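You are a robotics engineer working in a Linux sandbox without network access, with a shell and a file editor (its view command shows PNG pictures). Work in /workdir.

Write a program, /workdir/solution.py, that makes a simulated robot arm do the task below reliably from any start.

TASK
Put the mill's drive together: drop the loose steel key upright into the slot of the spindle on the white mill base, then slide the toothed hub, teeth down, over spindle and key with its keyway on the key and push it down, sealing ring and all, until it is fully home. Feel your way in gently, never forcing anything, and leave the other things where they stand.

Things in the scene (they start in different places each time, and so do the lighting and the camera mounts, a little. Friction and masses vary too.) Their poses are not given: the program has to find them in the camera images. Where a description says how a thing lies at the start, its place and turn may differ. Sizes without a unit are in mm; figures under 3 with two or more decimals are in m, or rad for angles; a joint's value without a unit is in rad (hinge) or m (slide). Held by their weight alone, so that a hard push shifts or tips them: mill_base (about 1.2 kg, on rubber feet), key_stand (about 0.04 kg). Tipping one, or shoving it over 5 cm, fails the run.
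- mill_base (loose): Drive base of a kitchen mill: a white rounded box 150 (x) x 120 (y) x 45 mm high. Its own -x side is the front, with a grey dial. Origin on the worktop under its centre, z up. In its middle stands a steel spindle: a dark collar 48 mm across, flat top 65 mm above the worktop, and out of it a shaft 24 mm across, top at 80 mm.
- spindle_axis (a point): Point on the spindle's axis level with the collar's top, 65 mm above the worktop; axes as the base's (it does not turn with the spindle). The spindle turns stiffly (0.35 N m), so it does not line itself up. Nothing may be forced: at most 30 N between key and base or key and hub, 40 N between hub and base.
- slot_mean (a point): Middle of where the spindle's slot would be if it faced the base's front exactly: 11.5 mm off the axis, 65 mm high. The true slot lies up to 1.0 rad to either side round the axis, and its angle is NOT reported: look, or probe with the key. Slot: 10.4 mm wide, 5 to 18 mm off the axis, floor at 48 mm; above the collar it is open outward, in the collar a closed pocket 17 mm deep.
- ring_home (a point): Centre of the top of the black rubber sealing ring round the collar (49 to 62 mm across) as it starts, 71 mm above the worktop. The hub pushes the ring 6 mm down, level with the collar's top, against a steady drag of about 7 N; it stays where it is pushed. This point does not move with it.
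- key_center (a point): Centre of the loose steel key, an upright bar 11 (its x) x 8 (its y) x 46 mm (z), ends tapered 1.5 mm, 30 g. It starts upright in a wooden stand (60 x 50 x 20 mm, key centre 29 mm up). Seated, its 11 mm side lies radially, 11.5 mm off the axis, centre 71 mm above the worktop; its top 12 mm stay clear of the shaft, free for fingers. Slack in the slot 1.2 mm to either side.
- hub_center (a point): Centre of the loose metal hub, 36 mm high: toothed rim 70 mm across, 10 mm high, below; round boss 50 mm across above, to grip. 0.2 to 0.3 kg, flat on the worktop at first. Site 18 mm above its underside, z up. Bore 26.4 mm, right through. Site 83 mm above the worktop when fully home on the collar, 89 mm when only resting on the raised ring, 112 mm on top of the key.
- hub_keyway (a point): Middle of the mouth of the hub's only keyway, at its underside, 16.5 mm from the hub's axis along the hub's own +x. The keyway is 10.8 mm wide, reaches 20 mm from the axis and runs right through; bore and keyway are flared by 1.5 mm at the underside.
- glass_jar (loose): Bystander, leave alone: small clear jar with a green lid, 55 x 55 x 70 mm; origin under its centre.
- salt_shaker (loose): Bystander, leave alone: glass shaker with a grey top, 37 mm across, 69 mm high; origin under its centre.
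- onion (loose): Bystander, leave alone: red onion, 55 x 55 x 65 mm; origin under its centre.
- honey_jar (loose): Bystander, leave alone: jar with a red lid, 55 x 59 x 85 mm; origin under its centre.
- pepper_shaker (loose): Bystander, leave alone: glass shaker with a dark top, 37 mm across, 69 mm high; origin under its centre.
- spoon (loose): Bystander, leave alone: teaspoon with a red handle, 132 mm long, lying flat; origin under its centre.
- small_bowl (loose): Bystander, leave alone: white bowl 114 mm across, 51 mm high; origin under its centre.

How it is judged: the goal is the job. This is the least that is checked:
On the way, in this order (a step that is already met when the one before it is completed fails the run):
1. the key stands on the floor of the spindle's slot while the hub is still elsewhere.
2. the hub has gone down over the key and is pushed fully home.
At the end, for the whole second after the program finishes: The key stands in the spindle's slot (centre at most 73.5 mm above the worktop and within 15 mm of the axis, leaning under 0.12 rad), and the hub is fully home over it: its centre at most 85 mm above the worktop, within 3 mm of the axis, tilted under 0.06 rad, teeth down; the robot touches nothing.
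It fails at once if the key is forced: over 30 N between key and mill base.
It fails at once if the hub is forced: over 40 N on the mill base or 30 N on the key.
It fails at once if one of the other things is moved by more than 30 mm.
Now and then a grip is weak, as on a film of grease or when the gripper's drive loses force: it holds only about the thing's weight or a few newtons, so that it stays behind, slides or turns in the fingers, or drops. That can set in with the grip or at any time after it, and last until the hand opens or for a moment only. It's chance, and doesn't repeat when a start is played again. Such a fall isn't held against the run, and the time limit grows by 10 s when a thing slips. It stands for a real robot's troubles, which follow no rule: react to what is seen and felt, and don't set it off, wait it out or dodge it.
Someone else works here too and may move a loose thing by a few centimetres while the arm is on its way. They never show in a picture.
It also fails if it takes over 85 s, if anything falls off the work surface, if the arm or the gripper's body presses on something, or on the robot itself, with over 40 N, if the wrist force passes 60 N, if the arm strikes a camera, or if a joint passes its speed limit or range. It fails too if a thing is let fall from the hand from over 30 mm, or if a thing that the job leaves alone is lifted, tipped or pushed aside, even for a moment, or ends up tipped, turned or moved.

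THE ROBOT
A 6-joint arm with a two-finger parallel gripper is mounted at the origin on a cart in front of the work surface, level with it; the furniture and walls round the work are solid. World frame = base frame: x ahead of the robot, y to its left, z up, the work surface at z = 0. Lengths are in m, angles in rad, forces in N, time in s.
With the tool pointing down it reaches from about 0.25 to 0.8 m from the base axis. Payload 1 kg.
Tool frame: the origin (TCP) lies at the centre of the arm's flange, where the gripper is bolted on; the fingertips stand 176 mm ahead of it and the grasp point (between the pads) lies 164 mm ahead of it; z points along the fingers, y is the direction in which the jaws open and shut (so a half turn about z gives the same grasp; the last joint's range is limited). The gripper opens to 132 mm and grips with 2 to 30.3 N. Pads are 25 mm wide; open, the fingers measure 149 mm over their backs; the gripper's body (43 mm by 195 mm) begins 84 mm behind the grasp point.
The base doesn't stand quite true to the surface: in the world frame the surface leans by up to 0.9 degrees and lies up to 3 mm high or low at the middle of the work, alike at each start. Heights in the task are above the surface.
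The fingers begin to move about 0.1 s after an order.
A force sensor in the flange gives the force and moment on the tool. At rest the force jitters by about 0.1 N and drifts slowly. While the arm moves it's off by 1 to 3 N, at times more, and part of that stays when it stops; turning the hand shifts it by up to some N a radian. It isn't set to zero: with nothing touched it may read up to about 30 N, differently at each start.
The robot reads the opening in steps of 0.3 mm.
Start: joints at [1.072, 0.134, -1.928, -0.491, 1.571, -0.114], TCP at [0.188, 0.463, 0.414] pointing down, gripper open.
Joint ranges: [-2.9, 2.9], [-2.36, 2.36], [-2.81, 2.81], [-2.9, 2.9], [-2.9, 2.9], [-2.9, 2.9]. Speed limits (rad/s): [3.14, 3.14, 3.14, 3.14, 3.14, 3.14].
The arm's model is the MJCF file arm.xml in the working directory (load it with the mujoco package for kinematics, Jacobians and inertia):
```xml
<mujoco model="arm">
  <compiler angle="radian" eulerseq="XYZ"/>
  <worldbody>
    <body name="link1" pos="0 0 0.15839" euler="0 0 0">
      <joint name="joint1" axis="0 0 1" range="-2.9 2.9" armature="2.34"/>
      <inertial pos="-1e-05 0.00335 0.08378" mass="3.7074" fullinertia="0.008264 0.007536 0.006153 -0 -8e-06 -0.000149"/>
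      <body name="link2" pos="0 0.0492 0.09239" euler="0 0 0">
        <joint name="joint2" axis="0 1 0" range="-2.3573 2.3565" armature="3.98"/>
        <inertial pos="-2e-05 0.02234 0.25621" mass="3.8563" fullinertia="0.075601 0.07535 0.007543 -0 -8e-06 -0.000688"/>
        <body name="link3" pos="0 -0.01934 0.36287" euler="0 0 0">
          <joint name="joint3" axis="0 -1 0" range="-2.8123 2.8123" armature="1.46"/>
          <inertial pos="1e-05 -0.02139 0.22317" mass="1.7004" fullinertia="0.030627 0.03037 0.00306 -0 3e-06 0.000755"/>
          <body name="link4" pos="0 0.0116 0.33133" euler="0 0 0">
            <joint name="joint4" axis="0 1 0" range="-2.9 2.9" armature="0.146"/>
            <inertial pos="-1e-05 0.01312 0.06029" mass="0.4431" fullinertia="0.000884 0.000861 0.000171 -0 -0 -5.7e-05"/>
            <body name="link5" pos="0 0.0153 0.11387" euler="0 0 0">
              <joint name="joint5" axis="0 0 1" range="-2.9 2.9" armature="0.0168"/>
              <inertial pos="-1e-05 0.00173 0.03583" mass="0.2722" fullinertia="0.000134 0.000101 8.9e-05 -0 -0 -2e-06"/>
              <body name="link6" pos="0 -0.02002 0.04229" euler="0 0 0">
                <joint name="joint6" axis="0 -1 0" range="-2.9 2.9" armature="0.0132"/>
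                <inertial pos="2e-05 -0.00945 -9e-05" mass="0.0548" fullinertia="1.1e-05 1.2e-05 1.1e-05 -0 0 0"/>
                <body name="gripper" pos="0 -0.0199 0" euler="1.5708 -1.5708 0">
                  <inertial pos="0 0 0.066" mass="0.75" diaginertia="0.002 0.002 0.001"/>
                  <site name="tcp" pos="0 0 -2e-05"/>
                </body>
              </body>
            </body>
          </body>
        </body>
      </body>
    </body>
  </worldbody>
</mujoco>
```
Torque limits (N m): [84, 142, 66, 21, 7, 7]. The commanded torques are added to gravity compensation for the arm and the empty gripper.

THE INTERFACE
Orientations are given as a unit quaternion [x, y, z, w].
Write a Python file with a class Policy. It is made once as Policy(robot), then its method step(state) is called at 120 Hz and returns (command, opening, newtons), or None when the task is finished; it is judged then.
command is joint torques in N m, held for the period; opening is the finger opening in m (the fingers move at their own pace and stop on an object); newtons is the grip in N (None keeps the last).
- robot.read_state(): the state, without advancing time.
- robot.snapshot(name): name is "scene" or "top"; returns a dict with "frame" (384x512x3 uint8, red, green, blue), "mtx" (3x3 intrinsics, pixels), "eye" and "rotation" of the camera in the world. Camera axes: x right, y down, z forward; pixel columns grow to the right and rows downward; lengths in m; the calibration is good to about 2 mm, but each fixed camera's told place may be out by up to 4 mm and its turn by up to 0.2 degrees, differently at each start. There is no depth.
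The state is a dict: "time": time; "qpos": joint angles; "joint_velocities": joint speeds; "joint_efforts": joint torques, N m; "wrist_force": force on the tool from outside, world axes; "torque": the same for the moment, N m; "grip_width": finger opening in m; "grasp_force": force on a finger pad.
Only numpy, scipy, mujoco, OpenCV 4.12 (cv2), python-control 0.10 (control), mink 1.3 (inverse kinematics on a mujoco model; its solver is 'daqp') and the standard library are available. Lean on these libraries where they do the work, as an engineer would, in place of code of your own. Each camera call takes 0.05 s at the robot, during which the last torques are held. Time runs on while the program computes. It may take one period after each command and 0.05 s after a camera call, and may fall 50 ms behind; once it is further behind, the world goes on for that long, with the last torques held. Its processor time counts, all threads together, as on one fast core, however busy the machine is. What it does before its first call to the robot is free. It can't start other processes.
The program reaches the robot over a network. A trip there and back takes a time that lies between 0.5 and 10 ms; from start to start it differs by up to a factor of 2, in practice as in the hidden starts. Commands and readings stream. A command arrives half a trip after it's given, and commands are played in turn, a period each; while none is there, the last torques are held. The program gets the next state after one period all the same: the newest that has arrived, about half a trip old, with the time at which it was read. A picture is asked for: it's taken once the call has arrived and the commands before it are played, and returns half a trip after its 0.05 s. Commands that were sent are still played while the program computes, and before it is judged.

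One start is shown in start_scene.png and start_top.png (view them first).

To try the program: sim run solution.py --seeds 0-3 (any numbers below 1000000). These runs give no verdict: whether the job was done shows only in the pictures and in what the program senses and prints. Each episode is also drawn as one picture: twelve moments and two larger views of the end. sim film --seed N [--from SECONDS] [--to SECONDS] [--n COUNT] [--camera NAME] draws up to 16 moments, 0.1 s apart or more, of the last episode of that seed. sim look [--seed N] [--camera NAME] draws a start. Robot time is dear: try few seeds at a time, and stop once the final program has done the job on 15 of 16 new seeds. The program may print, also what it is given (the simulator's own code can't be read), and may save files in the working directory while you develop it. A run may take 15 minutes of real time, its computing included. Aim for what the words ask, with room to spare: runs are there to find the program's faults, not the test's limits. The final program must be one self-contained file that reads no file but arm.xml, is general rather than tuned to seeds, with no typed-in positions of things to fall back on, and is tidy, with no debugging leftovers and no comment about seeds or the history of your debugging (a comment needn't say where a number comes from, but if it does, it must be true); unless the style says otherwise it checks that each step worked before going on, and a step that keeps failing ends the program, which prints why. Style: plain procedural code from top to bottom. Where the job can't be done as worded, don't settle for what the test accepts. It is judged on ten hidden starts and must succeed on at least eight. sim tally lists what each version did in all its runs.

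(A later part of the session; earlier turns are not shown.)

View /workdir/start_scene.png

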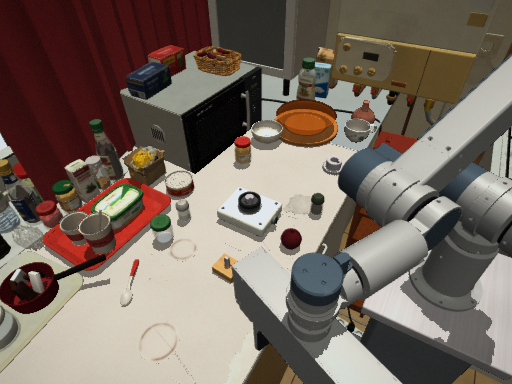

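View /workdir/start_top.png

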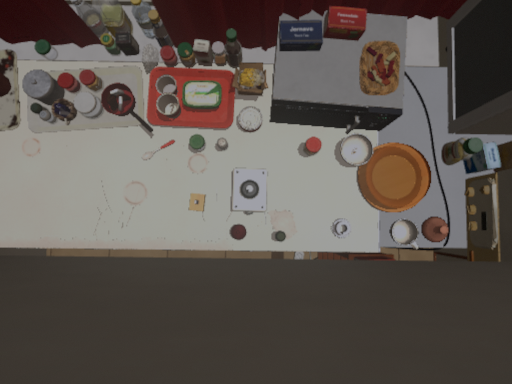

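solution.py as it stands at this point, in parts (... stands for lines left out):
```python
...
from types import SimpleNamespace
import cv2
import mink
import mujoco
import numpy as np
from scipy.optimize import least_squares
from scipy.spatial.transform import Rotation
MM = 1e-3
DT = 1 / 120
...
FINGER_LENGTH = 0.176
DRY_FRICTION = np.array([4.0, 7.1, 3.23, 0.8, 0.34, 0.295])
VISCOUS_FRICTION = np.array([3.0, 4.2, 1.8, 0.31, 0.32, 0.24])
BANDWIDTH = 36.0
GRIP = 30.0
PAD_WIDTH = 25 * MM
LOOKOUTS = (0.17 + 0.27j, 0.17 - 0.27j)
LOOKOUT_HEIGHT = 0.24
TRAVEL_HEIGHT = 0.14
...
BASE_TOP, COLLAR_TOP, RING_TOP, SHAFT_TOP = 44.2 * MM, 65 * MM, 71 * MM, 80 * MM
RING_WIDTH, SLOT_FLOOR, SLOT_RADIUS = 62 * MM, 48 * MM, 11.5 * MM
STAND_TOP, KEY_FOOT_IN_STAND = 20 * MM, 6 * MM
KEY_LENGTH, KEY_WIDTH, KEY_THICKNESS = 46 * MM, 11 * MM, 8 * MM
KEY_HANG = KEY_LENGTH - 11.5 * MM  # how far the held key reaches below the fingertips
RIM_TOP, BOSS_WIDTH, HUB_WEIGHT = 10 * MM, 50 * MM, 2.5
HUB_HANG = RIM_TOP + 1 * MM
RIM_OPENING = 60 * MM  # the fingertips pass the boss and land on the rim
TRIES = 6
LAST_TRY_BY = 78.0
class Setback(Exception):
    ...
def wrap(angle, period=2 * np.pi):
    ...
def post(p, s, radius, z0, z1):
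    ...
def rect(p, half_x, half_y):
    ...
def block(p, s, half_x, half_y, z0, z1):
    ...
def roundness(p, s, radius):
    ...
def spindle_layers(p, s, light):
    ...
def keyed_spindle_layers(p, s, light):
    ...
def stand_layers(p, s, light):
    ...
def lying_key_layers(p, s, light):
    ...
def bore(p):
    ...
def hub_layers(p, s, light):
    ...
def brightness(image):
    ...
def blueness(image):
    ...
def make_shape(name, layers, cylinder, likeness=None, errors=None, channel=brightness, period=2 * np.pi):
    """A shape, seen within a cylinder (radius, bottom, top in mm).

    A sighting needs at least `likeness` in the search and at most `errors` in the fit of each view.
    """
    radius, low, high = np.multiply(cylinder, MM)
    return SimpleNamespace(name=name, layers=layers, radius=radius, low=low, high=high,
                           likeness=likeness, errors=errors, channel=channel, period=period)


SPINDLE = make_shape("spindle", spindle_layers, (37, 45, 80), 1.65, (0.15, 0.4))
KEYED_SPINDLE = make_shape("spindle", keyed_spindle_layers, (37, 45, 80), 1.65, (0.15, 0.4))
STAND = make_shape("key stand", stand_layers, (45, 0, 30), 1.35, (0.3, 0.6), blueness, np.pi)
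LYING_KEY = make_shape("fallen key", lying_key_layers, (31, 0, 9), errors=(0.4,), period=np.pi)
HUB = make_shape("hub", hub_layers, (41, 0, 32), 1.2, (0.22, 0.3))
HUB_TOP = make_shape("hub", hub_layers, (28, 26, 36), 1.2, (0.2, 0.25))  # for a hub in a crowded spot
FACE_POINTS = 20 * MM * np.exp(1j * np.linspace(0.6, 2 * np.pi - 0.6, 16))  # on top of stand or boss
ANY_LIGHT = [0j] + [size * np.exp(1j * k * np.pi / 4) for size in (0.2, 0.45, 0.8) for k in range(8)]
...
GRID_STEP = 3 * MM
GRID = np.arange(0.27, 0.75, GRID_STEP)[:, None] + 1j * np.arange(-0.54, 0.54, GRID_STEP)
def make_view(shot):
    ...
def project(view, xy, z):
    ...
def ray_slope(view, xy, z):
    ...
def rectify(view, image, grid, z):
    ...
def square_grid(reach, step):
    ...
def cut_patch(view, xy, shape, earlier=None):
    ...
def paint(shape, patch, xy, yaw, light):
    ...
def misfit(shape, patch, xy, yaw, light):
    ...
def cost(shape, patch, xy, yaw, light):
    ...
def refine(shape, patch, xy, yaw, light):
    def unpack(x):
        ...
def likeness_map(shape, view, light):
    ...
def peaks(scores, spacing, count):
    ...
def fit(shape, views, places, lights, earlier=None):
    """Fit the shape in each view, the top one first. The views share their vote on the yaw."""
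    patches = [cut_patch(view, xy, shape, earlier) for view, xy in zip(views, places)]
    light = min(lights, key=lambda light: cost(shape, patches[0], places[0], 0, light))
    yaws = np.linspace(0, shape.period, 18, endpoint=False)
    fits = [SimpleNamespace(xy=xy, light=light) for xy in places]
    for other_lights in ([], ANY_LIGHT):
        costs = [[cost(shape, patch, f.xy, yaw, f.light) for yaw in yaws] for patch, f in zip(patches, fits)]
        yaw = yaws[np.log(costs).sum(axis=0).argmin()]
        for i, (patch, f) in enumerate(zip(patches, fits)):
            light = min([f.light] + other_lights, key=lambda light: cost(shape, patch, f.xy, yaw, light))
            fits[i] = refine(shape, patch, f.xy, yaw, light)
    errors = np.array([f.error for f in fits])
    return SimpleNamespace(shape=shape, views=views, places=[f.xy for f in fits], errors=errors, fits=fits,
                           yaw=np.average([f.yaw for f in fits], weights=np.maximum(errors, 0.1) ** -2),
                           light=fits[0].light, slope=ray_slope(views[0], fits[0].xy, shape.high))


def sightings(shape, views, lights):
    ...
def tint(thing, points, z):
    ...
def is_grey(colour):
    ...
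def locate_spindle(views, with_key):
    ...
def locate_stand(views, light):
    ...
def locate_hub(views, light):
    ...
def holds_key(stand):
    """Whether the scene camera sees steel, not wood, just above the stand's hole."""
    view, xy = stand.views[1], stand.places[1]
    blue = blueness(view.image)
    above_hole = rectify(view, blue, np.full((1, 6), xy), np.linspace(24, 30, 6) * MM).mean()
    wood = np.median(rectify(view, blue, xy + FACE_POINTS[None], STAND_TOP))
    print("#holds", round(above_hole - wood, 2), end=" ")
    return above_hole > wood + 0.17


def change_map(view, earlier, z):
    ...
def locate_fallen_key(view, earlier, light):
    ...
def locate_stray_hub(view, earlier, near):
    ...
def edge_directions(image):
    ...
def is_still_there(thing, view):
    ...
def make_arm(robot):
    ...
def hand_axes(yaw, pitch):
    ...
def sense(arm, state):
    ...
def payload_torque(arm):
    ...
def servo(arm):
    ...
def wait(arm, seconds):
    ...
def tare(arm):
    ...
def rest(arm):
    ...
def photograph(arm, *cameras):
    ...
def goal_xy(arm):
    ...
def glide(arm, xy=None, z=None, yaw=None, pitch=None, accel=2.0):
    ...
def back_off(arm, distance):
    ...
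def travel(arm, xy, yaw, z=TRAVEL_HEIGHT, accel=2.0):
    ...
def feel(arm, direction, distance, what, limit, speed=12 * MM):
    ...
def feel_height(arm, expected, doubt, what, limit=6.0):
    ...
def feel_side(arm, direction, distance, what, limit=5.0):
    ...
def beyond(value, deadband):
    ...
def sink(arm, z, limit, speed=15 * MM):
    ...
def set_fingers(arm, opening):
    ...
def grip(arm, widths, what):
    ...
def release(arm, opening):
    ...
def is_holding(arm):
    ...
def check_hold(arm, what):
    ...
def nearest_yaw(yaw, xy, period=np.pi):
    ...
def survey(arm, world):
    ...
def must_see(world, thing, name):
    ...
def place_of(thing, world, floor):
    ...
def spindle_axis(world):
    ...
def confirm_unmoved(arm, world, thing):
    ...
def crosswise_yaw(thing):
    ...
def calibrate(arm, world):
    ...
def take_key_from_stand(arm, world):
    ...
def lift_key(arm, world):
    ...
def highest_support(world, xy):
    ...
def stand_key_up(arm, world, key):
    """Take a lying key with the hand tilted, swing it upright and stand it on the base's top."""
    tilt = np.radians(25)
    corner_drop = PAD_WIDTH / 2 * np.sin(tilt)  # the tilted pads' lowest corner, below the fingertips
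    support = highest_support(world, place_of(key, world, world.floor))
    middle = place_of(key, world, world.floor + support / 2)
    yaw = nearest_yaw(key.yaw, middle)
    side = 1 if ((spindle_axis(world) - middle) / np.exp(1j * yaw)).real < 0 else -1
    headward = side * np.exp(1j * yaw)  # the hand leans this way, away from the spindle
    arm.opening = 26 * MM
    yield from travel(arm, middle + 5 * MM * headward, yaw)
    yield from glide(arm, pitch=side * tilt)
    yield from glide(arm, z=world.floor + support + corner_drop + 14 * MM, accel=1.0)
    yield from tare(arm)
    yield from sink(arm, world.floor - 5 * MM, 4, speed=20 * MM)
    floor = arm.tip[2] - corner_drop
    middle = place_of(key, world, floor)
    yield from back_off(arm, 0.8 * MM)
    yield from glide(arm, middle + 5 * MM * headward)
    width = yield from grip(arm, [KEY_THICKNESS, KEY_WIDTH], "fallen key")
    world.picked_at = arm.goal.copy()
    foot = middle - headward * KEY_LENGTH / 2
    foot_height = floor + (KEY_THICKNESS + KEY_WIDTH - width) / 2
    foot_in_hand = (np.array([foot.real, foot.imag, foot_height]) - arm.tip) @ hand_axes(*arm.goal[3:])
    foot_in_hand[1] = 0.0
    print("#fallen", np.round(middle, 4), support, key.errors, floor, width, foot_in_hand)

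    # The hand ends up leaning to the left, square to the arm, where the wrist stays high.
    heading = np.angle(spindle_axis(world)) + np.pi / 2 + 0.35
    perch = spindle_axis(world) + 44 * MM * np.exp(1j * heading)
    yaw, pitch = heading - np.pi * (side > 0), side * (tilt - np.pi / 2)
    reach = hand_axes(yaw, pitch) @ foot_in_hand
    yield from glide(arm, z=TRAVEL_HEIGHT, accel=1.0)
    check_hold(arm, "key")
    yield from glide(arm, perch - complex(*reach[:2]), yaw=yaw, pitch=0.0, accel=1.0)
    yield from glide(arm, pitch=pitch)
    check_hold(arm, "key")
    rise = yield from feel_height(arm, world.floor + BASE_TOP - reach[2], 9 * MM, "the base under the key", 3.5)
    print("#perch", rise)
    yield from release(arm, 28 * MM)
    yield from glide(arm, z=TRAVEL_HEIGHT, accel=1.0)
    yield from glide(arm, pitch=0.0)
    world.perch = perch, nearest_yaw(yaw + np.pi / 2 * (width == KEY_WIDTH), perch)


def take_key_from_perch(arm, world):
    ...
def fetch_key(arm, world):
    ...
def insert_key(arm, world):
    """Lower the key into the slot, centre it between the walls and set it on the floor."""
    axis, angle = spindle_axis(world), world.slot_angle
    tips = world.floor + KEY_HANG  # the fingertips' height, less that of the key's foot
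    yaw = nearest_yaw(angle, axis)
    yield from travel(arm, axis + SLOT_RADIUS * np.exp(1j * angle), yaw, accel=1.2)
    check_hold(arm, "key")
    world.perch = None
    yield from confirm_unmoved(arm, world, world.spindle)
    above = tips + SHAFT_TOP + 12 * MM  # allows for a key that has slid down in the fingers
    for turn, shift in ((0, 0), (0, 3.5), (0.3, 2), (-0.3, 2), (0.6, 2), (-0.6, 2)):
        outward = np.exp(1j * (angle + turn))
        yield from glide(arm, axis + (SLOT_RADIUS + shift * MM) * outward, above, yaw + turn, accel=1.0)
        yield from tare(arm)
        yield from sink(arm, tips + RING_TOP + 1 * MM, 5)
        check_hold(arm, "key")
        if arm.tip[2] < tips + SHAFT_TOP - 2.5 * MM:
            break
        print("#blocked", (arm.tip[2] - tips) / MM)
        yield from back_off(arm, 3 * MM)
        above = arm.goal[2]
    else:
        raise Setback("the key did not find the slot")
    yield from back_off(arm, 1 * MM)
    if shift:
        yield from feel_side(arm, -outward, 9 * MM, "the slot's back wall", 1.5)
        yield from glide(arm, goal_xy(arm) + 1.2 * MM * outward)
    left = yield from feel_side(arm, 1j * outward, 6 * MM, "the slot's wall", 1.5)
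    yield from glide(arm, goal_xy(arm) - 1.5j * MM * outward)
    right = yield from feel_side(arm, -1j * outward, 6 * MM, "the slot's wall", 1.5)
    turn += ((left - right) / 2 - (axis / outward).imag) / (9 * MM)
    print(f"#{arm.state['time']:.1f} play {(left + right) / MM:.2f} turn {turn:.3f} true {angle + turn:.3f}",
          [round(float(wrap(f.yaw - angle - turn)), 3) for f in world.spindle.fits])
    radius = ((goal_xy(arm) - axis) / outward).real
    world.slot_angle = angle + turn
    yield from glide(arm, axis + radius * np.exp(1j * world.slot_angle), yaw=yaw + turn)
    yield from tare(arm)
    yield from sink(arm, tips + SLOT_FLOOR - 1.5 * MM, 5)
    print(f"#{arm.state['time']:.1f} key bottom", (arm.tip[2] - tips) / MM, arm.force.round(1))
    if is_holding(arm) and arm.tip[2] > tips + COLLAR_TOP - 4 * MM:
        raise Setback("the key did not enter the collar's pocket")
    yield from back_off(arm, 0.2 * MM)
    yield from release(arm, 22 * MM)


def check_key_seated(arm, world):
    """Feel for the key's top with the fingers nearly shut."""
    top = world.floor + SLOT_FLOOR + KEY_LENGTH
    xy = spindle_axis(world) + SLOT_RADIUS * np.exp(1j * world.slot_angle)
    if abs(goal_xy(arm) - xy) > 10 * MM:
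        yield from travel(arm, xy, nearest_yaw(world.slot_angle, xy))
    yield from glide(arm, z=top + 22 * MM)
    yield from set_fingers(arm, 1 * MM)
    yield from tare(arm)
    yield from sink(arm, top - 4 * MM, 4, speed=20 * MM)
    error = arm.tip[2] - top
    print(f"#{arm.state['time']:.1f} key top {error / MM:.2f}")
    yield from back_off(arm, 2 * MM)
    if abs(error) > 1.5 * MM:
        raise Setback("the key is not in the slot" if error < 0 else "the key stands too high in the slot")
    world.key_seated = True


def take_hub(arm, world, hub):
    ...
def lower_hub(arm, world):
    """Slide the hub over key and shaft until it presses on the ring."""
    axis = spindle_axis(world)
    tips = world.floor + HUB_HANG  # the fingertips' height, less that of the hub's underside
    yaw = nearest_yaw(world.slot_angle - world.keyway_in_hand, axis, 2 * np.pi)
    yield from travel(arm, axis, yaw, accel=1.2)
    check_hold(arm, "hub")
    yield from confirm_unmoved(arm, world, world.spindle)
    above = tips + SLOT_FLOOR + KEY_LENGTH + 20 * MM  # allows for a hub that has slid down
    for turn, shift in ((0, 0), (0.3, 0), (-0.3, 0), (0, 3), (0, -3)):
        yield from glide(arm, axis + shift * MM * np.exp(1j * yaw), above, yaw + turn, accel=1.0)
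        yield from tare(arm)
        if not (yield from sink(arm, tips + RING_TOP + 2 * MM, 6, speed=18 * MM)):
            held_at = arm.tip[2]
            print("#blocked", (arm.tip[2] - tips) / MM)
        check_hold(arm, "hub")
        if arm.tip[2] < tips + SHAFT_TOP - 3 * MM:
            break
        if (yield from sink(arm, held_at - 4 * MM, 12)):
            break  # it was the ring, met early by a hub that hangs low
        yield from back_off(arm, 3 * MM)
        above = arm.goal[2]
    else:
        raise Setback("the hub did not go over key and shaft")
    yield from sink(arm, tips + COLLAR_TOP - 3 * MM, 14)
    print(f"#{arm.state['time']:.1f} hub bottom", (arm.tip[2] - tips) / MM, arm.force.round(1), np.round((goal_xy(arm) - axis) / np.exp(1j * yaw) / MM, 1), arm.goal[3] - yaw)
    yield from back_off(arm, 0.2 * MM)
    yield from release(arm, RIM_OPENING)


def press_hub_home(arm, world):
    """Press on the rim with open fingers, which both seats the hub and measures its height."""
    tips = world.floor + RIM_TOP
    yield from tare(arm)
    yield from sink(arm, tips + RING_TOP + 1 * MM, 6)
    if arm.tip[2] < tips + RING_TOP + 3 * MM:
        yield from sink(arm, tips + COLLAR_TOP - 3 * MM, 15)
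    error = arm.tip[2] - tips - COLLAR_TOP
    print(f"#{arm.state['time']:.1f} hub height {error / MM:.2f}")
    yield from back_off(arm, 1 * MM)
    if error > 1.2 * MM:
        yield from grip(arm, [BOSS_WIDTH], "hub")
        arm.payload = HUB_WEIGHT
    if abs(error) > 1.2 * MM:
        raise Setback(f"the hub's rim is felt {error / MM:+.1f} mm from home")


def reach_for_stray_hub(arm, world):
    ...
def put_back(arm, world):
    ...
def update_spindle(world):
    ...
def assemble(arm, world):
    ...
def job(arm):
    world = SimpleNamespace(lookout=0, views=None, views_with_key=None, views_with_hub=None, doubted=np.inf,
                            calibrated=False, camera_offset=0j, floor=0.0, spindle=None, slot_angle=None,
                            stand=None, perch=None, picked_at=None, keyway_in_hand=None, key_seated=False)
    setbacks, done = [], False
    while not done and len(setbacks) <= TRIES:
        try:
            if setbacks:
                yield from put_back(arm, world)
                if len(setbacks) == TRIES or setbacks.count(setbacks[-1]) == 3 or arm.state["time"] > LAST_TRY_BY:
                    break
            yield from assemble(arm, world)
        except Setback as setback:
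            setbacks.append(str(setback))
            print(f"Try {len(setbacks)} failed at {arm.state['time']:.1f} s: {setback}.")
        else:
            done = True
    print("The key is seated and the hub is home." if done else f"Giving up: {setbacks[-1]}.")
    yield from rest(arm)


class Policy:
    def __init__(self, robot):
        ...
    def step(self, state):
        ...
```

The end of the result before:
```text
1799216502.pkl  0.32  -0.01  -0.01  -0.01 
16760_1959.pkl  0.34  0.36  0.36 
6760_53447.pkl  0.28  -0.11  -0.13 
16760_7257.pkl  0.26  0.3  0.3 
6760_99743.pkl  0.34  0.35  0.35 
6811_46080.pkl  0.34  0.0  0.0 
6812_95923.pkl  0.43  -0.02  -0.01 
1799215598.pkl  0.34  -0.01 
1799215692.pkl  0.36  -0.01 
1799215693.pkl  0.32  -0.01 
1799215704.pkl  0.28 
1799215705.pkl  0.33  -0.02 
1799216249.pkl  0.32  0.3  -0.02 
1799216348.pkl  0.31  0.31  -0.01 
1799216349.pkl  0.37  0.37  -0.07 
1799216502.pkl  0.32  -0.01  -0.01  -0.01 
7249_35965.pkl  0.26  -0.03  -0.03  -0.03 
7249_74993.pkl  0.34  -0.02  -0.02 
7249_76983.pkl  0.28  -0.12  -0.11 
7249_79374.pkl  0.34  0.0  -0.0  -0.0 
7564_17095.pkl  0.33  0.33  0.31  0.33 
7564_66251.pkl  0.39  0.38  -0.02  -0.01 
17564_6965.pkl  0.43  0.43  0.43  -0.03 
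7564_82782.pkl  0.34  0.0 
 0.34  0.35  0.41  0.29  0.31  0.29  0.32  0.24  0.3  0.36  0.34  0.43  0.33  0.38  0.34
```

```bash
cd /workdir; cp solution.py dev/v3_debug.py; python - <<'E'
import re
s=open('solution.py').read()
def sub(a,b):
    global s
    assert s.count(a)==1,(s.count(a),a); s=s.replace(a,b)
sub('wood + 0.17','wood + 0.12')
sub('''          [round(float(wrap(f.yaw - angle - turn)), 3) for f in world.spindle.fits])
''','')
sub('''        if not (yield from sink(arm, tips + RING_TOP + 2 * MM, 6, speed=18 * MM)):
            held_at = arm.tip[2]
''','''        yield from sink(arm, tips + RING_TOP + 2 * MM, 6, speed=18 * MM)
''')
sub('held_at - 4 * MM','arm.tip[2] - 4 * MM')
s=re.sub(r'(?m)^ *print\(f?"#.*\n','',s)
sub(' errors=errors, fits=fits,',' errors=errors,')
sub('rise = yield from feel_height(arm, world.floor + BASE_TOP - reach[2]','yield from feel_height(arm, world.floor + BASE_TOP - reach[2]')
sub('''    world.key_seated = True
''','''    print(f"The key is seated: its top is felt {error / MM:+.1f} mm from where it belongs.")
    world.key_seated = True
''')
sub('''mm from home")
''','''mm from home")
    print(f"The hub is home: its rim is felt {error / MM:+.1f} mm from where it belongs.")
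''')
sub('print("The key is seated and the hub is home." if done','print("Done." if done')
open('solution.py','w').write(s)
E
cat solution.py; awk 'length>120' solution.py; python -m pyflakes solution.py
```

```text
"""Assemble the mill's drive: key into the spindle's slot, then hub over spindle and key.

Points on the worktop are complex numbers x + iy. Every function that moves the arm is a
generator that yields one command per control period.
"""
from types import SimpleNamespace

import cv2
import mink
import mujoco
import numpy as np
from scipy.optimize import least_squares
from scipy.spatial.transform import Rotation

MM = 1e-3
DT = 1 / 120

# The arm. The friction figures were measured in free motion.
FINGER_LENGTH = 0.176
DRY_FRICTION = np.array([4.0, 7.1, 3.23, 0.8, 0.34, 0.295])
VISCOUS_FRICTION = np.array([3.0, 4.2, 1.8, 0.31, 0.32, 0.24])
BANDWIDTH = 36.0
GRIP = 30.0
PAD_WIDTH = 25 * MM
LOOKOUTS = (0.17 + 0.27j, 0.17 - 0.27j)
LOOKOUT_HEIGHT = 0.24
TRAVEL_HEIGHT = 0.14

# The parts, with heights above the worktop. The base's top is as the fingertips feel it.
BASE_TOP, COLLAR_TOP, RING_TOP, SHAFT_TOP = 44.2 * MM, 65 * MM, 71 * MM, 80 * MM
RING_WIDTH, SLOT_FLOOR, SLOT_RADIUS = 62 * MM, 48 * MM, 11.5 * MM
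STAND_TOP, KEY_FOOT_IN_STAND = 20 * MM, 6 * MM
KEY_LENGTH, KEY_WIDTH, KEY_THICKNESS = 46 * MM, 11 * MM, 8 * MM
KEY_HANG = KEY_LENGTH - 11.5 * MM  # how far the held key reaches below the fingertips
RIM_TOP, BOSS_WIDTH, HUB_WEIGHT = 10 * MM, 50 * MM, 2.5
HUB_HANG = RIM_TOP + 1 * MM
RIM_OPENING = 60 * MM  # the fingertips pass the boss and land on the rim

TRIES = 6
LAST_TRY_BY = 78.0


class Setback(Exception):
    """A step did not work out; the message says how."""


def wrap(angle, period=2 * np.pi):
    return (angle + period / 2) % period - period / 2


# ---------------------------------------------------------------- shapes
# A shape is a list of layers, back to front, in mm in the thing's own frame. A pixel's ray is
# at p + s * z at height z, and `light` is the slope of a ray to the lamp. Each layer holds the
# signed distance of the rays from its outline, its usual brightness and its shading terms.
# The first layer is the thing's shadow.

def post(p, s, radius, z0, z1):
    z = np.clip(-(p * np.conj(s)).real / (np.abs(s) ** 2 + 1e-12), z0, z1)
    return np.abs(p + s * z) - radius


def rect(p, half_x, half_y):
    return np.maximum(np.abs(p.real) - half_x, np.abs(p.imag) - half_y)


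def block(p, s, half_x, half_y, z0, z1):
    mid, half_z = p + s * (z0 + z1) / 2, (z1 - z0) / 2
    sx, sy = np.abs(s.real), np.abs(s.imag)
    across = (np.abs((mid * np.conj(s)).imag) - half_x * sy - half_y * sx) / (np.abs(s) + 1e-12)
    return np.maximum(rect(mid, half_x + half_z * sx, half_y + half_z * sy), across)


def roundness(p, s, radius):
    side = np.clip((p * np.conj(s)).imag / (radius * np.abs(s) + 1e-12), -1, 1)
    return [side, np.sqrt(1 - side ** 2)]


def spindle_layers(p, s, light):
    collar = np.maximum(np.abs(p + s * 71) - 24.6, np.abs(p + s * 65) - 24)
    shaft = post(p, s, 12, 65, 80)
    pocket, groove, notch = (rect(p + s * z - 11.5, 6.5, 5.2) for z in (65, 73, 80))
    return [(post(p + s * 45, light, 31, 0, 25), 0.7, []),
            (post(p, s, 31.5, 45, 60), 0.2, roundness(p, s, 31)),
            (post(p, s, 30.4, 59, 71), 0.1, []),
            (collar, 0.35, []),
            (np.maximum(collar, post(p + s * 65, light, 12, 0, 15)), 0.3, []),
            (np.maximum(collar, pocket), 0.35, []),
            (shaft, 0.4, roundness(p, s, 12)),
            (np.maximum(shaft, np.minimum(groove, notch)), 0.4, []),
            (np.maximum(np.abs(p + s * 80) - 12, -notch), 0.8, [])]


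def keyed_spindle_layers(p, s, light):
    return spindle_layers(p, s, light) + [
        (block(p - 11.5, s, 5.5, 4, 74, 92), 0.4, roundness(p - 11.5, s, 6)),
        (rect(p + s * 94 - 11.5, 4.5, 3), 0.9, [])]


def stand_layers(p, s, light):
    q = p + s * 20
    top = rect(q, 30, 25)
    end_face = np.tanh((np.abs(q.real) - 30) / (np.abs(s.real) + 0.01)
                       - (np.abs(q.imag) - 25) / (np.abs(s.imag) + 0.01))
    return [(block(p, light, 30, 25, 0, 20), 1.0, []),
            (block(p, s, 30, 25, 0, 20), 0.2, [end_face]),
            (top, 0.2, []),
            (np.maximum(top, block(q, light, 5.5, 4, 0, 32)), 0.2, []),
            (rect(q, 6.5, 5), 0.5, []),
            (block(p, s, 5.5, 4, 20, 50), 0.9, roundness(p, s, 6)),
            (rect(p + s * 52, 4.5, 3), 0.9, [])]


def lying_key_layers(p, s, light):
    return [(block(p, light, 23, 5, 0, 9), 0.7, []),
            (block(p, s, 23, 5, 0, 9), 0.5, []),
            (rect(p + s * 9, 22, 5), 0.9, [])]


def bore(p):
    return np.minimum(np.abs(p) - 13.2, rect(p - 10, 10, 5.4))


def hub_layers(p, s, light):
    rim = np.abs(p + s * 10)
    mouth = bore(p + s * 36)
    floor = np.maximum(mouth, bore(p))
    return [(np.minimum(post(p, light, 34, 0, 10), post(p, light, 25, 0, 36)), 0.7, []),
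            (post(p, s, 34, 0, 10), 0.55, roundness(p, s, 35)),
            (rim - 35, 0.9, []),
            (rim - 31.5, 1.05, []),
            (np.maximum(rim - 34, post(p + s * 10, light, 25, 0, 26)), 0.7, []),
            (post(p, s, 25, 10, 36), 0.55, roundness(p, s, 25)),
            (np.abs(p + s * 36) - 25, 1.05, []),
            (mouth, 0.55, roundness(p, s, 14)[:1]),
            (floor, 0.7, []),
            (np.maximum(floor, bore(p + light * 36)), 1.0, [])]


def brightness(image):
    return image.mean(axis=2)


def blueness(image):
    return image[..., 2] / (image[..., :2].mean(axis=2) + 10)


def make_shape(name, layers, cylinder, likeness=None, errors=None, channel=brightness, period=2 * np.pi):
    """A shape, seen within a cylinder (radius, bottom, top in mm).

    A sighting needs at least `likeness` in the search and at most `errors` in the fit of each view.
    """
    radius, low, high = np.multiply(cylinder, MM)
    return SimpleNamespace(name=name, layers=layers, radius=radius, low=low, high=high,
                           likeness=likeness, errors=errors, channel=channel, period=period)


SPINDLE = make_shape("spindle", spindle_layers, (37, 45, 80), 1.65, (0.15, 0.4))
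KEYED_SPINDLE = make_shape("spindle", keyed_spindle_layers, (37, 45, 80), 1.65, (0.15, 0.4))
STAND = make_shape("key stand", stand_layers, (45, 0, 30), 1.35, (0.3, 0.6), blueness, np.pi)
LYING_KEY = make_shape("fallen key", lying_key_layers, (31, 0, 9), errors=(0.4,), period=np.pi)
HUB = make_shape("hub", hub_layers, (41, 0, 32), 1.2, (0.22, 0.3))
HUB_TOP = make_shape("hub", hub_layers, (28, 26, 36), 1.2, (0.2, 0.25))  # for a hub in a crowded spot
FACE_POINTS = 20 * MM * np.exp(1j * np.linspace(0.6, 2 * np.pi - 0.6, 16))  # on top of stand or boss
ANY_LIGHT = [0j] + [size * np.exp(1j * k * np.pi / 4) for size in (0.2, 0.45, 0.8) for k in range(8)]

# The places within the arm's reach that are searched.
GRID_STEP = 3 * MM
GRID = np.arange(0.27, 0.75, GRID_STEP)[:, None] + 1j * np.arange(-0.54, 0.54, GRID_STEP)


# ---------------------------------------------------------------- seeing

def make_view(shot):
    to_pixel = shot["mtx"] @ Rotation.from_quat(shot["rotation"]).as_matrix().T
    return SimpleNamespace(image=shot["frame"].astype(np.float32), eye=np.array(shot["eye"]),
                           to_pixel=to_pixel, focal=shot["mtx"][0, 0])


def project(view, xy, z):
    xy = np.asarray(xy)
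    points = np.stack([xy.real, xy.imag, np.broadcast_to(z, xy.shape)], axis=-1)
    pixels = (points - view.eye) @ view.to_pixel.T
    return (pixels[..., :2] / pixels[..., 2:]).astype(np.float32)


def ray_slope(view, xy, z):
    return (complex(*view.eye[:2]) - xy) / (view.eye[2] - z)


def rectify(view, image, grid, z):
    """The image as it falls on a grid of points in the level plane at height z."""
    return cv2.remap(image, project(view, grid, z), None, cv2.INTER_LINEAR,
                     borderMode=cv2.BORDER_REPLICATE)


def square_grid(reach, step):
    ticks = np.arange(-reach, reach + 1) * step
    return ticks[:, None] + 1j * ticks


def cut_patch(view, xy, shape, earlier=None):
    """The pixels round a shape at xy, with their rays. An earlier view serves as their backdrop."""
    circle = xy + shape.radius * np.exp(1j * np.linspace(0, 2 * np.pi, 24))
    outline = np.vstack([project(view, circle, shape.low), project(view, circle, shape.high)])
    mask = np.zeros(view.image.shape[:2], np.uint8)
    cv2.fillConvexPoly(mask, cv2.convexHull(outline.round().astype(np.int32)), 1)
    v, u = np.nonzero(mask)
    rays = np.c_[u, v, np.ones(len(u))] @ np.linalg.inv(view.to_pixel).T
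    slope = (rays[:, 0] + 1j * rays[:, 1]) / rays[:, 2]
    mean = view.image[v, u].mean(axis=0)
    colour = view.image[v, u] - mean
    backdrop = np.zeros_like(colour) if earlier is None else earlier.image[v, u] - mean
    contrast = np.linalg.norm(colour - backdrop) + 1e-6
    distance = np.linalg.norm(view.eye - [xy.real, xy.imag, shape.high])
    return SimpleNamespace(colour=colour / contrast, backdrop=backdrop / contrast, slope=slope,
                           foot=complex(*view.eye[:2]) - slope * view.eye[2], blur=0.65 * distance / view.focal)


def paint(shape, patch, xy, yaw, light):
    """Each pixel's share of the background and of every layer, and the layers themselves."""
    turn = np.exp(-1j * yaw)
    layers = shape.layers((patch.foot - xy) * turn / MM, patch.slope * turn, light * turn)
    outlines = np.minimum.accumulate([layer[0] for layer in layers[::-1]])[::-1]
    cover = 0.5 - 0.5 * np.tanh(outlines * MM / patch.blur)
    return -np.diff(cover, axis=0, prepend=1, append=0), layers


def misfit(shape, patch, xy, yaw, light):
    """What is left of a patch's contrast when the shape is painted in the best colours."""
    shares, layers = paint(shape, patch, xy, yaw, light)
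    shading = [share * term for share, layer in zip(shares[1:], layers) for term in layer[2]]
    basis = np.vstack([shares, *shading])
    seen = patch.colour - patch.backdrop * shares[:2].sum(axis=0)[:, None]
    colours = np.linalg.solve(basis @ basis.T + 0.02 * np.eye(len(basis)), basis @ seen)
    return (seen - basis.T @ colours).ravel()


def cost(shape, patch, xy, yaw, light):
    return np.sum(misfit(shape, patch, xy, yaw, light) ** 2)


def refine(shape, patch, xy, yaw, light):
    def unpack(x):
        return xy + complex(x[0], x[1]) * MM, yaw + x[2] / 10, light + complex(x[3], x[4]) / 20

    result = least_squares(lambda x: np.r_[misfit(shape, patch, *unpack(x)), 0.003 * x[3:]],
                           np.zeros(5), max_nfev=10, xtol=1e-2, ftol=2e-3)
    return SimpleNamespace(**dict(zip(("xy", "yaw", "light"), unpack(result.x))), error=2 * result.cost)


def likeness_map(shape, view, light):
    """How much the view looks like the shape at each grid point, matched tile by tile."""
    z = (shape.low + shape.high) / 2
    reach, tile = round(shape.radius / GRID_STEP) + 2, 40
    around = square_grid(reach, GRID_STEP)
    flat = np.pad(rectify(view, shape.channel(view.image), GRID, z), reach, mode="edge")
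    likeness = np.zeros(GRID.shape, np.float32)
    for i in range(0, GRID.shape[0], tile):
        for j in range(0, GRID.shape[1], tile):
            slope = ray_slope(view, GRID[i:i + tile, j:j + tile].mean(), z)
            patch = SimpleNamespace(foot=around.ravel() - slope * z, slope=slope, blur=GRID_STEP)
            shares, layers = paint(shape, patch, 0, 0, light)
            template = np.array([1] + [layer[1] for layer in layers]) @ shares
            likeness[i:i + tile, j:j + tile] = cv2.matchTemplate(
                flat[i:i + tile + 2 * reach, j:j + tile + 2 * reach],
                template.reshape(around.shape).astype(np.float32), cv2.TM_CCOEFF_NORMED)
    return likeness


def peaks(scores, spacing, count):
    """The best places of a map over the grid, with their scores."""
    scores = np.where(np.abs(GRID) < 0.8, scores, -np.inf)
    for _ in range(count):
        best = GRID.flat[scores.argmax()]
        yield best, scores.max()
        scores[np.abs(GRID - best) < spacing] = -np.inf


def fit(shape, views, places, lights, earlier=None):
    """Fit the shape in each view, the top one first. The views share their vote on the yaw."""
    patches = [cut_patch(view, xy, shape, earlier) for view, xy in zip(views, places)]
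    light = min(lights, key=lambda light: cost(shape, patches[0], places[0], 0, light))
    yaws = np.linspace(0, shape.period, 18, endpoint=False)
    fits = [SimpleNamespace(xy=xy, light=light) for xy in places]
    for other_lights in ([], ANY_LIGHT):
        costs = [[cost(shape, patch, f.xy, yaw, f.light) for yaw in yaws] for patch, f in zip(patches, fits)]
        yaw = yaws[np.log(costs).sum(axis=0).argmin()]
        for i, (patch, f) in enumerate(zip(patches, fits)):
            light = min([f.light] + other_lights, key=lambda light: cost(shape, patch, f.xy, yaw, light))
            fits[i] = refine(shape, patch, f.xy, yaw, light)
    errors = np.array([f.error for f in fits])
    return SimpleNamespace(shape=shape, views=views, places=[f.xy for f in fits], errors=errors,
                           yaw=np.average([f.yaw for f in fits], weights=np.maximum(errors, 0.1) ** -2),
                           light=fits[0].light, slope=ray_slope(views[0], fits[0].xy, shape.high))


def sightings(shape, views, lights):
    """Whatever stands on the worktop and fits the shape in both views, likeliest first."""
    top, scene = (likeness_map(shape, view, np.mean(lights)) for view in views)
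    slack = 4  # grid steps by which the two cameras may disagree
    both = top + cv2.dilate(scene, np.ones((2 * slack + 1,) * 2))
    for xy, likeness in peaks(both, shape.radius, 3):
        if likeness > shape.likeness:
            near = np.abs(GRID - xy) < (slack + 1) * GRID_STEP
            thing = fit(shape, views, [xy, GRID[near][scene[near].argmax()]], lights)
            if np.all(thing.errors < shape.errors) and abs(thing.places[0] - thing.places[1]) < 22 * MM:
                yield thing


def tint(thing, points, z):
    """The red, green and blue at some points of a thing, as shares of the worktop's."""
    view = thing.views[0]
    grid = thing.places[0] + np.exp(1j * thing.yaw) * points[None]
    worktop = np.median(rectify(view, view.image, GRID[::4, ::4], 0.0), axis=(0, 1))
    return np.median(rectify(view, view.image, grid, z), axis=(0, 1)) / worktop


def is_grey(colour):
    return colour.min() > 0.75 * colour.max()


def locate_spindle(views, with_key):
    return next(sightings(KEYED_SPINDLE if with_key else SPINDLE, views, ANY_LIGHT), None)


def locate_stand(views, light):
    for stand in sightings(STAND, views, [light]):
        red, green, blue = tint(stand, FACE_POINTS, STAND_TOP)
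        if green > 0.65 * red and blue < 0.85 * green:
            return stand
    return None


def locate_hub(views, light):
    """Find the hub standing teeth down on the worktop. Returns None if it does not."""
    for shape in (HUB, HUB_TOP):
        for hub in sightings(shape, views, [light]):
            colour = tint(hub, FACE_POINTS, HUB_TOP.high)
            if is_grey(colour) and colour.mean() > 0.8:
                return hub
    return None
< truncated lines 342-660 >
...he ring")
        yield from glide(arm, goal_xy(arm) - jaws * (2 * gap - 4 * MM))
        far = yield from feel_side(arm, -jaws, 8 * MM, "the ring")
        if abs(near + far - 2 * gap) > 3.5 * MM:
            raise Setback("what the fingers felt is not the ring's width")
        centre += jaws * ((near - far) / 2 - (centre / jaws).real)
    yield from glide(arm, centre)
    world.camera_offset += centre - spindle_axis(world)
    world.calibrated = True


def take_key_from_stand(arm, world):
    stand = world.stand
    xy = place_of(stand, world, world.floor)
    arm.opening = 26 * MM
    yield from travel(arm, xy, nearest_yaw(stand.yaw, xy))
    yield from glide(arm, z=world.floor + 0.08)
    yield from confirm_unmoved(arm, world, stand)
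    floor = world.floor + (yield from feel_height(arm, world.floor + STAND_TOP, 8 * MM, "the key stand"))
    yield from glide(arm, place_of(stand, world, floor), floor + KEY_FOOT_IN_STAND + KEY_HANG)
    yield from lift_key(arm, world)


def lift_key(arm, world):
    yield from grip(arm, [KEY_THICKNESS], "key")
    world.picked_at = arm.goal.copy()
    yield from glide(arm, z=arm.goal[2] + 18 * MM, accel=0.4)
    yield from wait(arm, 0.1)
    check_hold(arm, "key")


def highest_support(world, xy):
    """The height of the highest surface that a key seen at xy could be lying on."""
    if abs(xy - spindle_axis(world)) < 40 * MM:
        return RING_TOP
    if abs(xy - spindle_axis(world)) < 95 * MM:
        return BASE_TOP
    return STAND_TOP if abs(xy - place_of(world.stand, world, world.floor)) < 45 * MM else 0.0


def stand_key_up(arm, world, key):
    """Take a lying key with the hand tilted, swing it upright and stand it on the base's top."""
    tilt = np.radians(25)
    corner_drop = PAD_WIDTH / 2 * np.sin(tilt)  # the tilted pads' lowest corner, below the fingertips
    support = highest_support(world, place_of(key, world, world.floor))
    middle = place_of(key, world, world.floor + support / 2)
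    yaw = nearest_yaw(key.yaw, middle)
    side = 1 if ((spindle_axis(world) - middle) / np.exp(1j * yaw)).real < 0 else -1
    headward = side * np.exp(1j * yaw)  # the hand leans this way, away from the spindle
    arm.opening = 26 * MM
    yield from travel(arm, middle + 5 * MM * headward, yaw)
    yield from glide(arm, pitch=side * tilt)
    yield from glide(arm, z=world.floor + support + corner_drop + 14 * MM, accel=1.0)
    yield from tare(arm)
    yield from sink(arm, world.floor - 5 * MM, 4, speed=20 * MM)
    floor = arm.tip[2] - corner_drop
    middle = place_of(key, world, floor)
    yield from back_off(arm, 0.8 * MM)
    yield from glide(arm, middle + 5 * MM * headward)
    width = yield from grip(arm, [KEY_THICKNESS, KEY_WIDTH], "fallen key")
    world.picked_at = arm.goal.copy()
    foot = middle - headward * KEY_LENGTH / 2
    foot_height = floor + (KEY_THICKNESS + KEY_WIDTH - width) / 2
    foot_in_hand = (np.array([foot.real, foot.imag, foot_height]) - arm.tip) @ hand_axes(*arm.goal[3:])
    foot_in_hand[1] = 0.0

    # The hand ends up leaning to the left, square to the arm, where the wrist stays high.
    heading = np.angle(spindle_axis(world)) + np.pi / 2 + 0.35
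    perch = spindle_axis(world) + 44 * MM * np.exp(1j * heading)
    yaw, pitch = heading - np.pi * (side > 0), side * (tilt - np.pi / 2)
    reach = hand_axes(yaw, pitch) @ foot_in_hand
    yield from glide(arm, z=TRAVEL_HEIGHT, accel=1.0)
    check_hold(arm, "key")
    yield from glide(arm, perch - complex(*reach[:2]), yaw=yaw, pitch=0.0, accel=1.0)
    yield from glide(arm, pitch=pitch)
    check_hold(arm, "key")
    yield from feel_height(arm, world.floor + BASE_TOP - reach[2], 9 * MM, "the base under the key", 3.5)
    yield from release(arm, 28 * MM)
    yield from glide(arm, z=TRAVEL_HEIGHT, accel=1.0)
    yield from glide(arm, pitch=0.0)
    world.perch = perch, nearest_yaw(yaw + np.pi / 2 * (width == KEY_WIDTH), perch)


def take_key_from_perch(arm, world):
    arm.opening = 24 * MM
    yield from travel(arm, *world.perch)
    yield from glide(arm, z=world.floor + BASE_TOP + KEY_HANG, accel=0.5)
    yield from lift_key(arm, world)


def fetch_key(arm, world):
    """Get the key into the fingers from wherever it is. Returns False if it is nowhere in sight."""
    world.stand = must_see(world, locate_stand(world.views, world.spindle.light), "key stand")
    key, in_stand = None, True
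    if world.views_with_key is not None:
        key = locate_fallen_key(world.views[0], world.views_with_key[0], world.spindle.light)
        lies_on_stand = key is not None and abs(key.places[0] - world.stand.places[0]) < 30 * MM
        in_stand = holds_key(world.stand) and not lies_on_stand
    if in_stand:
        world.views_with_key = world.views
        yield from take_key_from_stand(arm, world)
        return True
    if key is not None:
        yield from stand_key_up(arm, world, key)
    elif world.perch is None:
        return False
    yield from take_key_from_perch(arm, world)
    return True


def insert_key(arm, world):
    """Lower the key into the slot, centre it between the walls and set it on the floor."""
    axis, angle = spindle_axis(world), world.slot_angle
    tips = world.floor + KEY_HANG  # the fingertips' height, less that of the key's foot
    yaw = nearest_yaw(angle, axis)
    yield from travel(arm, axis + SLOT_RADIUS * np.exp(1j * angle), yaw, accel=1.2)
    check_hold(arm, "key")
    world.perch = None
    yield from confirm_unmoved(arm, world, world.spindle)
    above = tips + SHAFT_TOP + 12 * MM  # allows for a key that has slid down in the fingers
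    for turn, shift in ((0, 0), (0, 3.5), (0.3, 2), (-0.3, 2), (0.6, 2), (-0.6, 2)):
        outward = np.exp(1j * (angle + turn))
        yield from glide(arm, axis + (SLOT_RADIUS + shift * MM) * outward, above, yaw + turn, accel=1.0)
        yield from tare(arm)
        yield from sink(arm, tips + RING_TOP + 1 * MM, 5)
        check_hold(arm, "key")
        if arm.tip[2] < tips + SHAFT_TOP - 2.5 * MM:
            break
        yield from back_off(arm, 3 * MM)
        above = arm.goal[2]
    else:
        raise Setback("the key did not find the slot")
    yield from back_off(arm, 1 * MM)
    if shift:
        yield from feel_side(arm, -outward, 9 * MM, "the slot's back wall", 1.5)
        yield from glide(arm, goal_xy(arm) + 1.2 * MM * outward)
    left = yield from feel_side(arm, 1j * outward, 6 * MM, "the slot's wall", 1.5)
    yield from glide(arm, goal_xy(arm) - 1.5j * MM * outward)
    right = yield from feel_side(arm, -1j * outward, 6 * MM, "the slot's wall", 1.5)
    turn += ((left - right) / 2 - (axis / outward).imag) / (9 * MM)
    radius = ((goal_xy(arm) - axis) / outward).real
    world.slot_angle = angle + turn
    yield from glide(arm, axis + radius * np.exp(1j * world.slot_angle), yaw=yaw + turn)
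    yield from tare(arm)
    yield from sink(arm, tips + SLOT_FLOOR - 1.5 * MM, 5)
    if is_holding(arm) and arm.tip[2] > tips + COLLAR_TOP - 4 * MM:
        raise Setback("the key did not enter the collar's pocket")
    yield from back_off(arm, 0.2 * MM)
    yield from release(arm, 22 * MM)


def check_key_seated(arm, world):
    """Feel for the key's top with the fingers nearly shut."""
    top = world.floor + SLOT_FLOOR + KEY_LENGTH
    xy = spindle_axis(world) + SLOT_RADIUS * np.exp(1j * world.slot_angle)
    if abs(goal_xy(arm) - xy) > 10 * MM:
        yield from travel(arm, xy, nearest_yaw(world.slot_angle, xy))
    yield from glide(arm, z=top + 22 * MM)
    yield from set_fingers(arm, 1 * MM)
    yield from tare(arm)
    yield from sink(arm, top - 4 * MM, 4, speed=20 * MM)
    error = arm.tip[2] - top
    yield from back_off(arm, 2 * MM)
    if abs(error) > 1.5 * MM:
        raise Setback("the key is not in the slot" if error < 0 else "the key stands too high in the slot")
    print(f"The key is seated: its top is felt {error / MM:+.1f} mm from where it belongs.")
    world.key_seated = True


def take_hub(arm, world, hub):
    xy = place_of(hub, world, world.floor)
    easy_yaw = np.angle(spindle_axis(world)) - wrap(world.slot_angle - hub.yaw)
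    yaw = np.clip(crosswise_yaw(hub), easy_yaw - 2.3, easy_yaw + 2.3)  # leaves the last joint room to turn
    world.keyway_in_hand = hub.yaw - yaw
    arm.opening = RIM_OPENING
    yield from travel(arm, xy, yaw)
    yield from glide(arm, z=world.floor + 0.065)
    yield from confirm_unmoved(arm, world, hub)
    floor = world.floor + (yield from feel_height(arm, world.floor + RIM_TOP, 8 * MM, "the hub's rim"))
    yield from back_off(arm, HUB_HANG - RIM_TOP)
    yield from glide(arm, place_of(hub, world, floor), floor + HUB_HANG)
    yield from grip(arm, [BOSS_WIDTH], "hub")
    world.picked_at = arm.goal.copy()
    arm.payload = HUB_WEIGHT
    yield from glide(arm, z=arm.goal[2] + 30 * MM, accel=0.6)
    yield from wait(arm, 0.1)
    check_hold(arm, "hub")


def lower_hub(arm, world):
    """Slide the hub over key and shaft until it presses on the ring."""
    axis = spindle_axis(world)
    tips = world.floor + HUB_HANG  # the fingertips' height, less that of the hub's underside
    yaw = nearest_yaw(world.slot_angle - world.keyway_in_hand, axis, 2 * np.pi)
    yield from travel(arm, axis, yaw, accel=1.2)
    check_hold(arm, "hub")
    yield from confirm_unmoved(arm, world, world.spindle)
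    above = tips + SLOT_FLOOR + KEY_LENGTH + 20 * MM  # allows for a hub that has slid down
    for turn, shift in ((0, 0), (0.3, 0), (-0.3, 0), (0, 3), (0, -3)):
        yield from glide(arm, axis + shift * MM * np.exp(1j * yaw), above, yaw + turn, accel=1.0)
        yield from tare(arm)
        yield from sink(arm, tips + RING_TOP + 2 * MM, 6, speed=18 * MM)
        check_hold(arm, "hub")
        if arm.tip[2] < tips + SHAFT_TOP - 3 * MM:
            break
        if (yield from sink(arm, arm.tip[2] - 4 * MM, 12)):
            break  # it was the ring, met early by a hub that hangs low
        yield from back_off(arm, 3 * MM)
        above = arm.goal[2]
    else:
        raise Setback("the hub did not go over key and shaft")
    yield from sink(arm, tips + COLLAR_TOP - 3 * MM, 14)
    yield from back_off(arm, 0.2 * MM)
    yield from release(arm, RIM_OPENING)


def press_hub_home(arm, world):
    """Press on the rim with open fingers, which both seats the hub and measures its height."""
    tips = world.floor + RIM_TOP
    yield from tare(arm)
    yield from sink(arm, tips + RING_TOP + 1 * MM, 6)
    if arm.tip[2] < tips + RING_TOP + 3 * MM:
        yield from sink(arm, tips + COLLAR_TOP - 3 * MM, 15)
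    error = arm.tip[2] - tips - COLLAR_TOP
    yield from back_off(arm, 1 * MM)
    if error > 1.2 * MM:
        yield from grip(arm, [BOSS_WIDTH], "hub")
        arm.payload = HUB_WEIGHT
    if abs(error) > 1.2 * MM:
        raise Setback(f"the hub's rim is felt {error / MM:+.1f} mm from home")
    print(f"The hub is home: its rim is felt {error / MM:+.1f} mm from where it belongs.")


def reach_for_stray_hub(arm, world):
    """Go to a hub that was lost over the base. One that is not on the spindle is taken off."""
    axis = spindle_axis(world)
    xy = locate_stray_hub(world.views[0], world.views_with_hub[0], axis)
    xy = must_see(world, xy, "hub, teeth down,") + world.camera_offset
    if abs(xy - axis) < 14 * MM:
        arm.opening = RIM_OPENING
        yield from travel(arm, axis, crosswise_yaw(world.spindle))
        return
    outward = (xy - axis) / abs(xy - axis)
    xy += 9 * MM * outward  # the hub leans outward, and its boss with it
    arm.opening = RIM_OPENING + 4 * MM
    yield from travel(arm, xy, nearest_yaw(np.angle(outward), xy))
    yield from glide(arm, z=world.floor + 0.11)
    yield from tare(arm)
    yield from sink(arm, world.floor + RIM_TOP, 3, speed=25 * MM)
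    yield from back_off(arm, 1 * MM)
    yield from grip(arm, [BOSS_WIDTH], "hub")
    arm.payload = HUB_WEIGHT
    raise Setback("the hub had come to rest leaning on the base")


def put_back(arm, world):
    """After a setback, set down what is still in the fingers where it was picked up."""
    yield from back_off(arm, 1 * MM)
    if is_holding(arm):
        x, y, z, yaw, pitch = world.picked_at
        yield from travel(arm, complex(x, y), nearest_yaw(yaw, complex(x, y), 2 * np.pi), accel=1.2)
        yield from glide(arm, z=z + 35 * MM, pitch=pitch, accel=1.0)
        yield from tare(arm)
        yield from sink(arm, z - 15 * MM, 4, speed=25 * MM)
        yield from release(arm, arm.held_width + 24 * MM)
    arm.held_width, arm.payload = None, 0.0


def update_spindle(world):
    """Find the spindle in the last survey. What is known of it stands unless it has moved."""
    spindle = must_see(world, locate_spindle(world.views, world.key_seated), "spindle")
    if world.spindle is None or abs(spindle.places[0] - world.spindle.places[0]) > 2 * MM:
        world.spindle, world.slot_angle = spindle, spindle.yaw


def assemble(arm, world):
    """One try at the job, which skips what is already done."""
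    yield from survey(arm, world)
    if not world.key_seated:
        update_spindle(world)
        if not world.calibrated:
            yield from calibrate(arm, world)
        if (yield from fetch_key(arm, world)):
            yield from insert_key(arm, world)
        yield from check_key_seated(arm, world)
        yield from survey(arm, world)

    hub = locate_hub(world.views, world.spindle.light)
    if hub is None and world.views_with_hub is not None:
        yield from reach_for_stray_hub(arm, world)
    else:
        must_see(world, hub, "hub")
        update_spindle(world)
        world.views_with_hub = world.views
        yield from take_hub(arm, world, hub)
        yield from lower_hub(arm, world)
    yield from press_hub_home(arm, world)
    yield from glide(arm, z=TRAVEL_HEIGHT, accel=1.0)


def job(arm):
    world = SimpleNamespace(lookout=0, views=None, views_with_key=None, views_with_hub=None, doubted=np.inf,
                            calibrated=False, camera_offset=0j, floor=0.0, spindle=None, slot_angle=None,
                            stand=None, perch=None, picked_at=None, keyway_in_hand=None, key_seated=False)
    setbacks, done = [], False
    while not done and len(setbacks) <= TRIES:
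        try:
            if setbacks:
                yield from put_back(arm, world)
                if len(setbacks) == TRIES or setbacks.count(setbacks[-1]) == 3 or arm.state["time"] > LAST_TRY_BY:
                    break
            yield from assemble(arm, world)
        except Setback as setback:
            setbacks.append(str(setback))
            print(f"Try {len(setbacks)} failed at {arm.state['time']:.1f} s: {setback}.")
        else:
            done = True
    print("Done." if done else f"Giving up: {setbacks[-1]}.")
    yield from rest(arm)


class Policy:
    def __init__(self, robot):
        cv2.setNumThreads(1)
        self.arm = make_arm(robot)
        self.commands = job(self.arm)

    def step(self, state):
        sense(self.arm, state)
        return next(self.commands, None)
```

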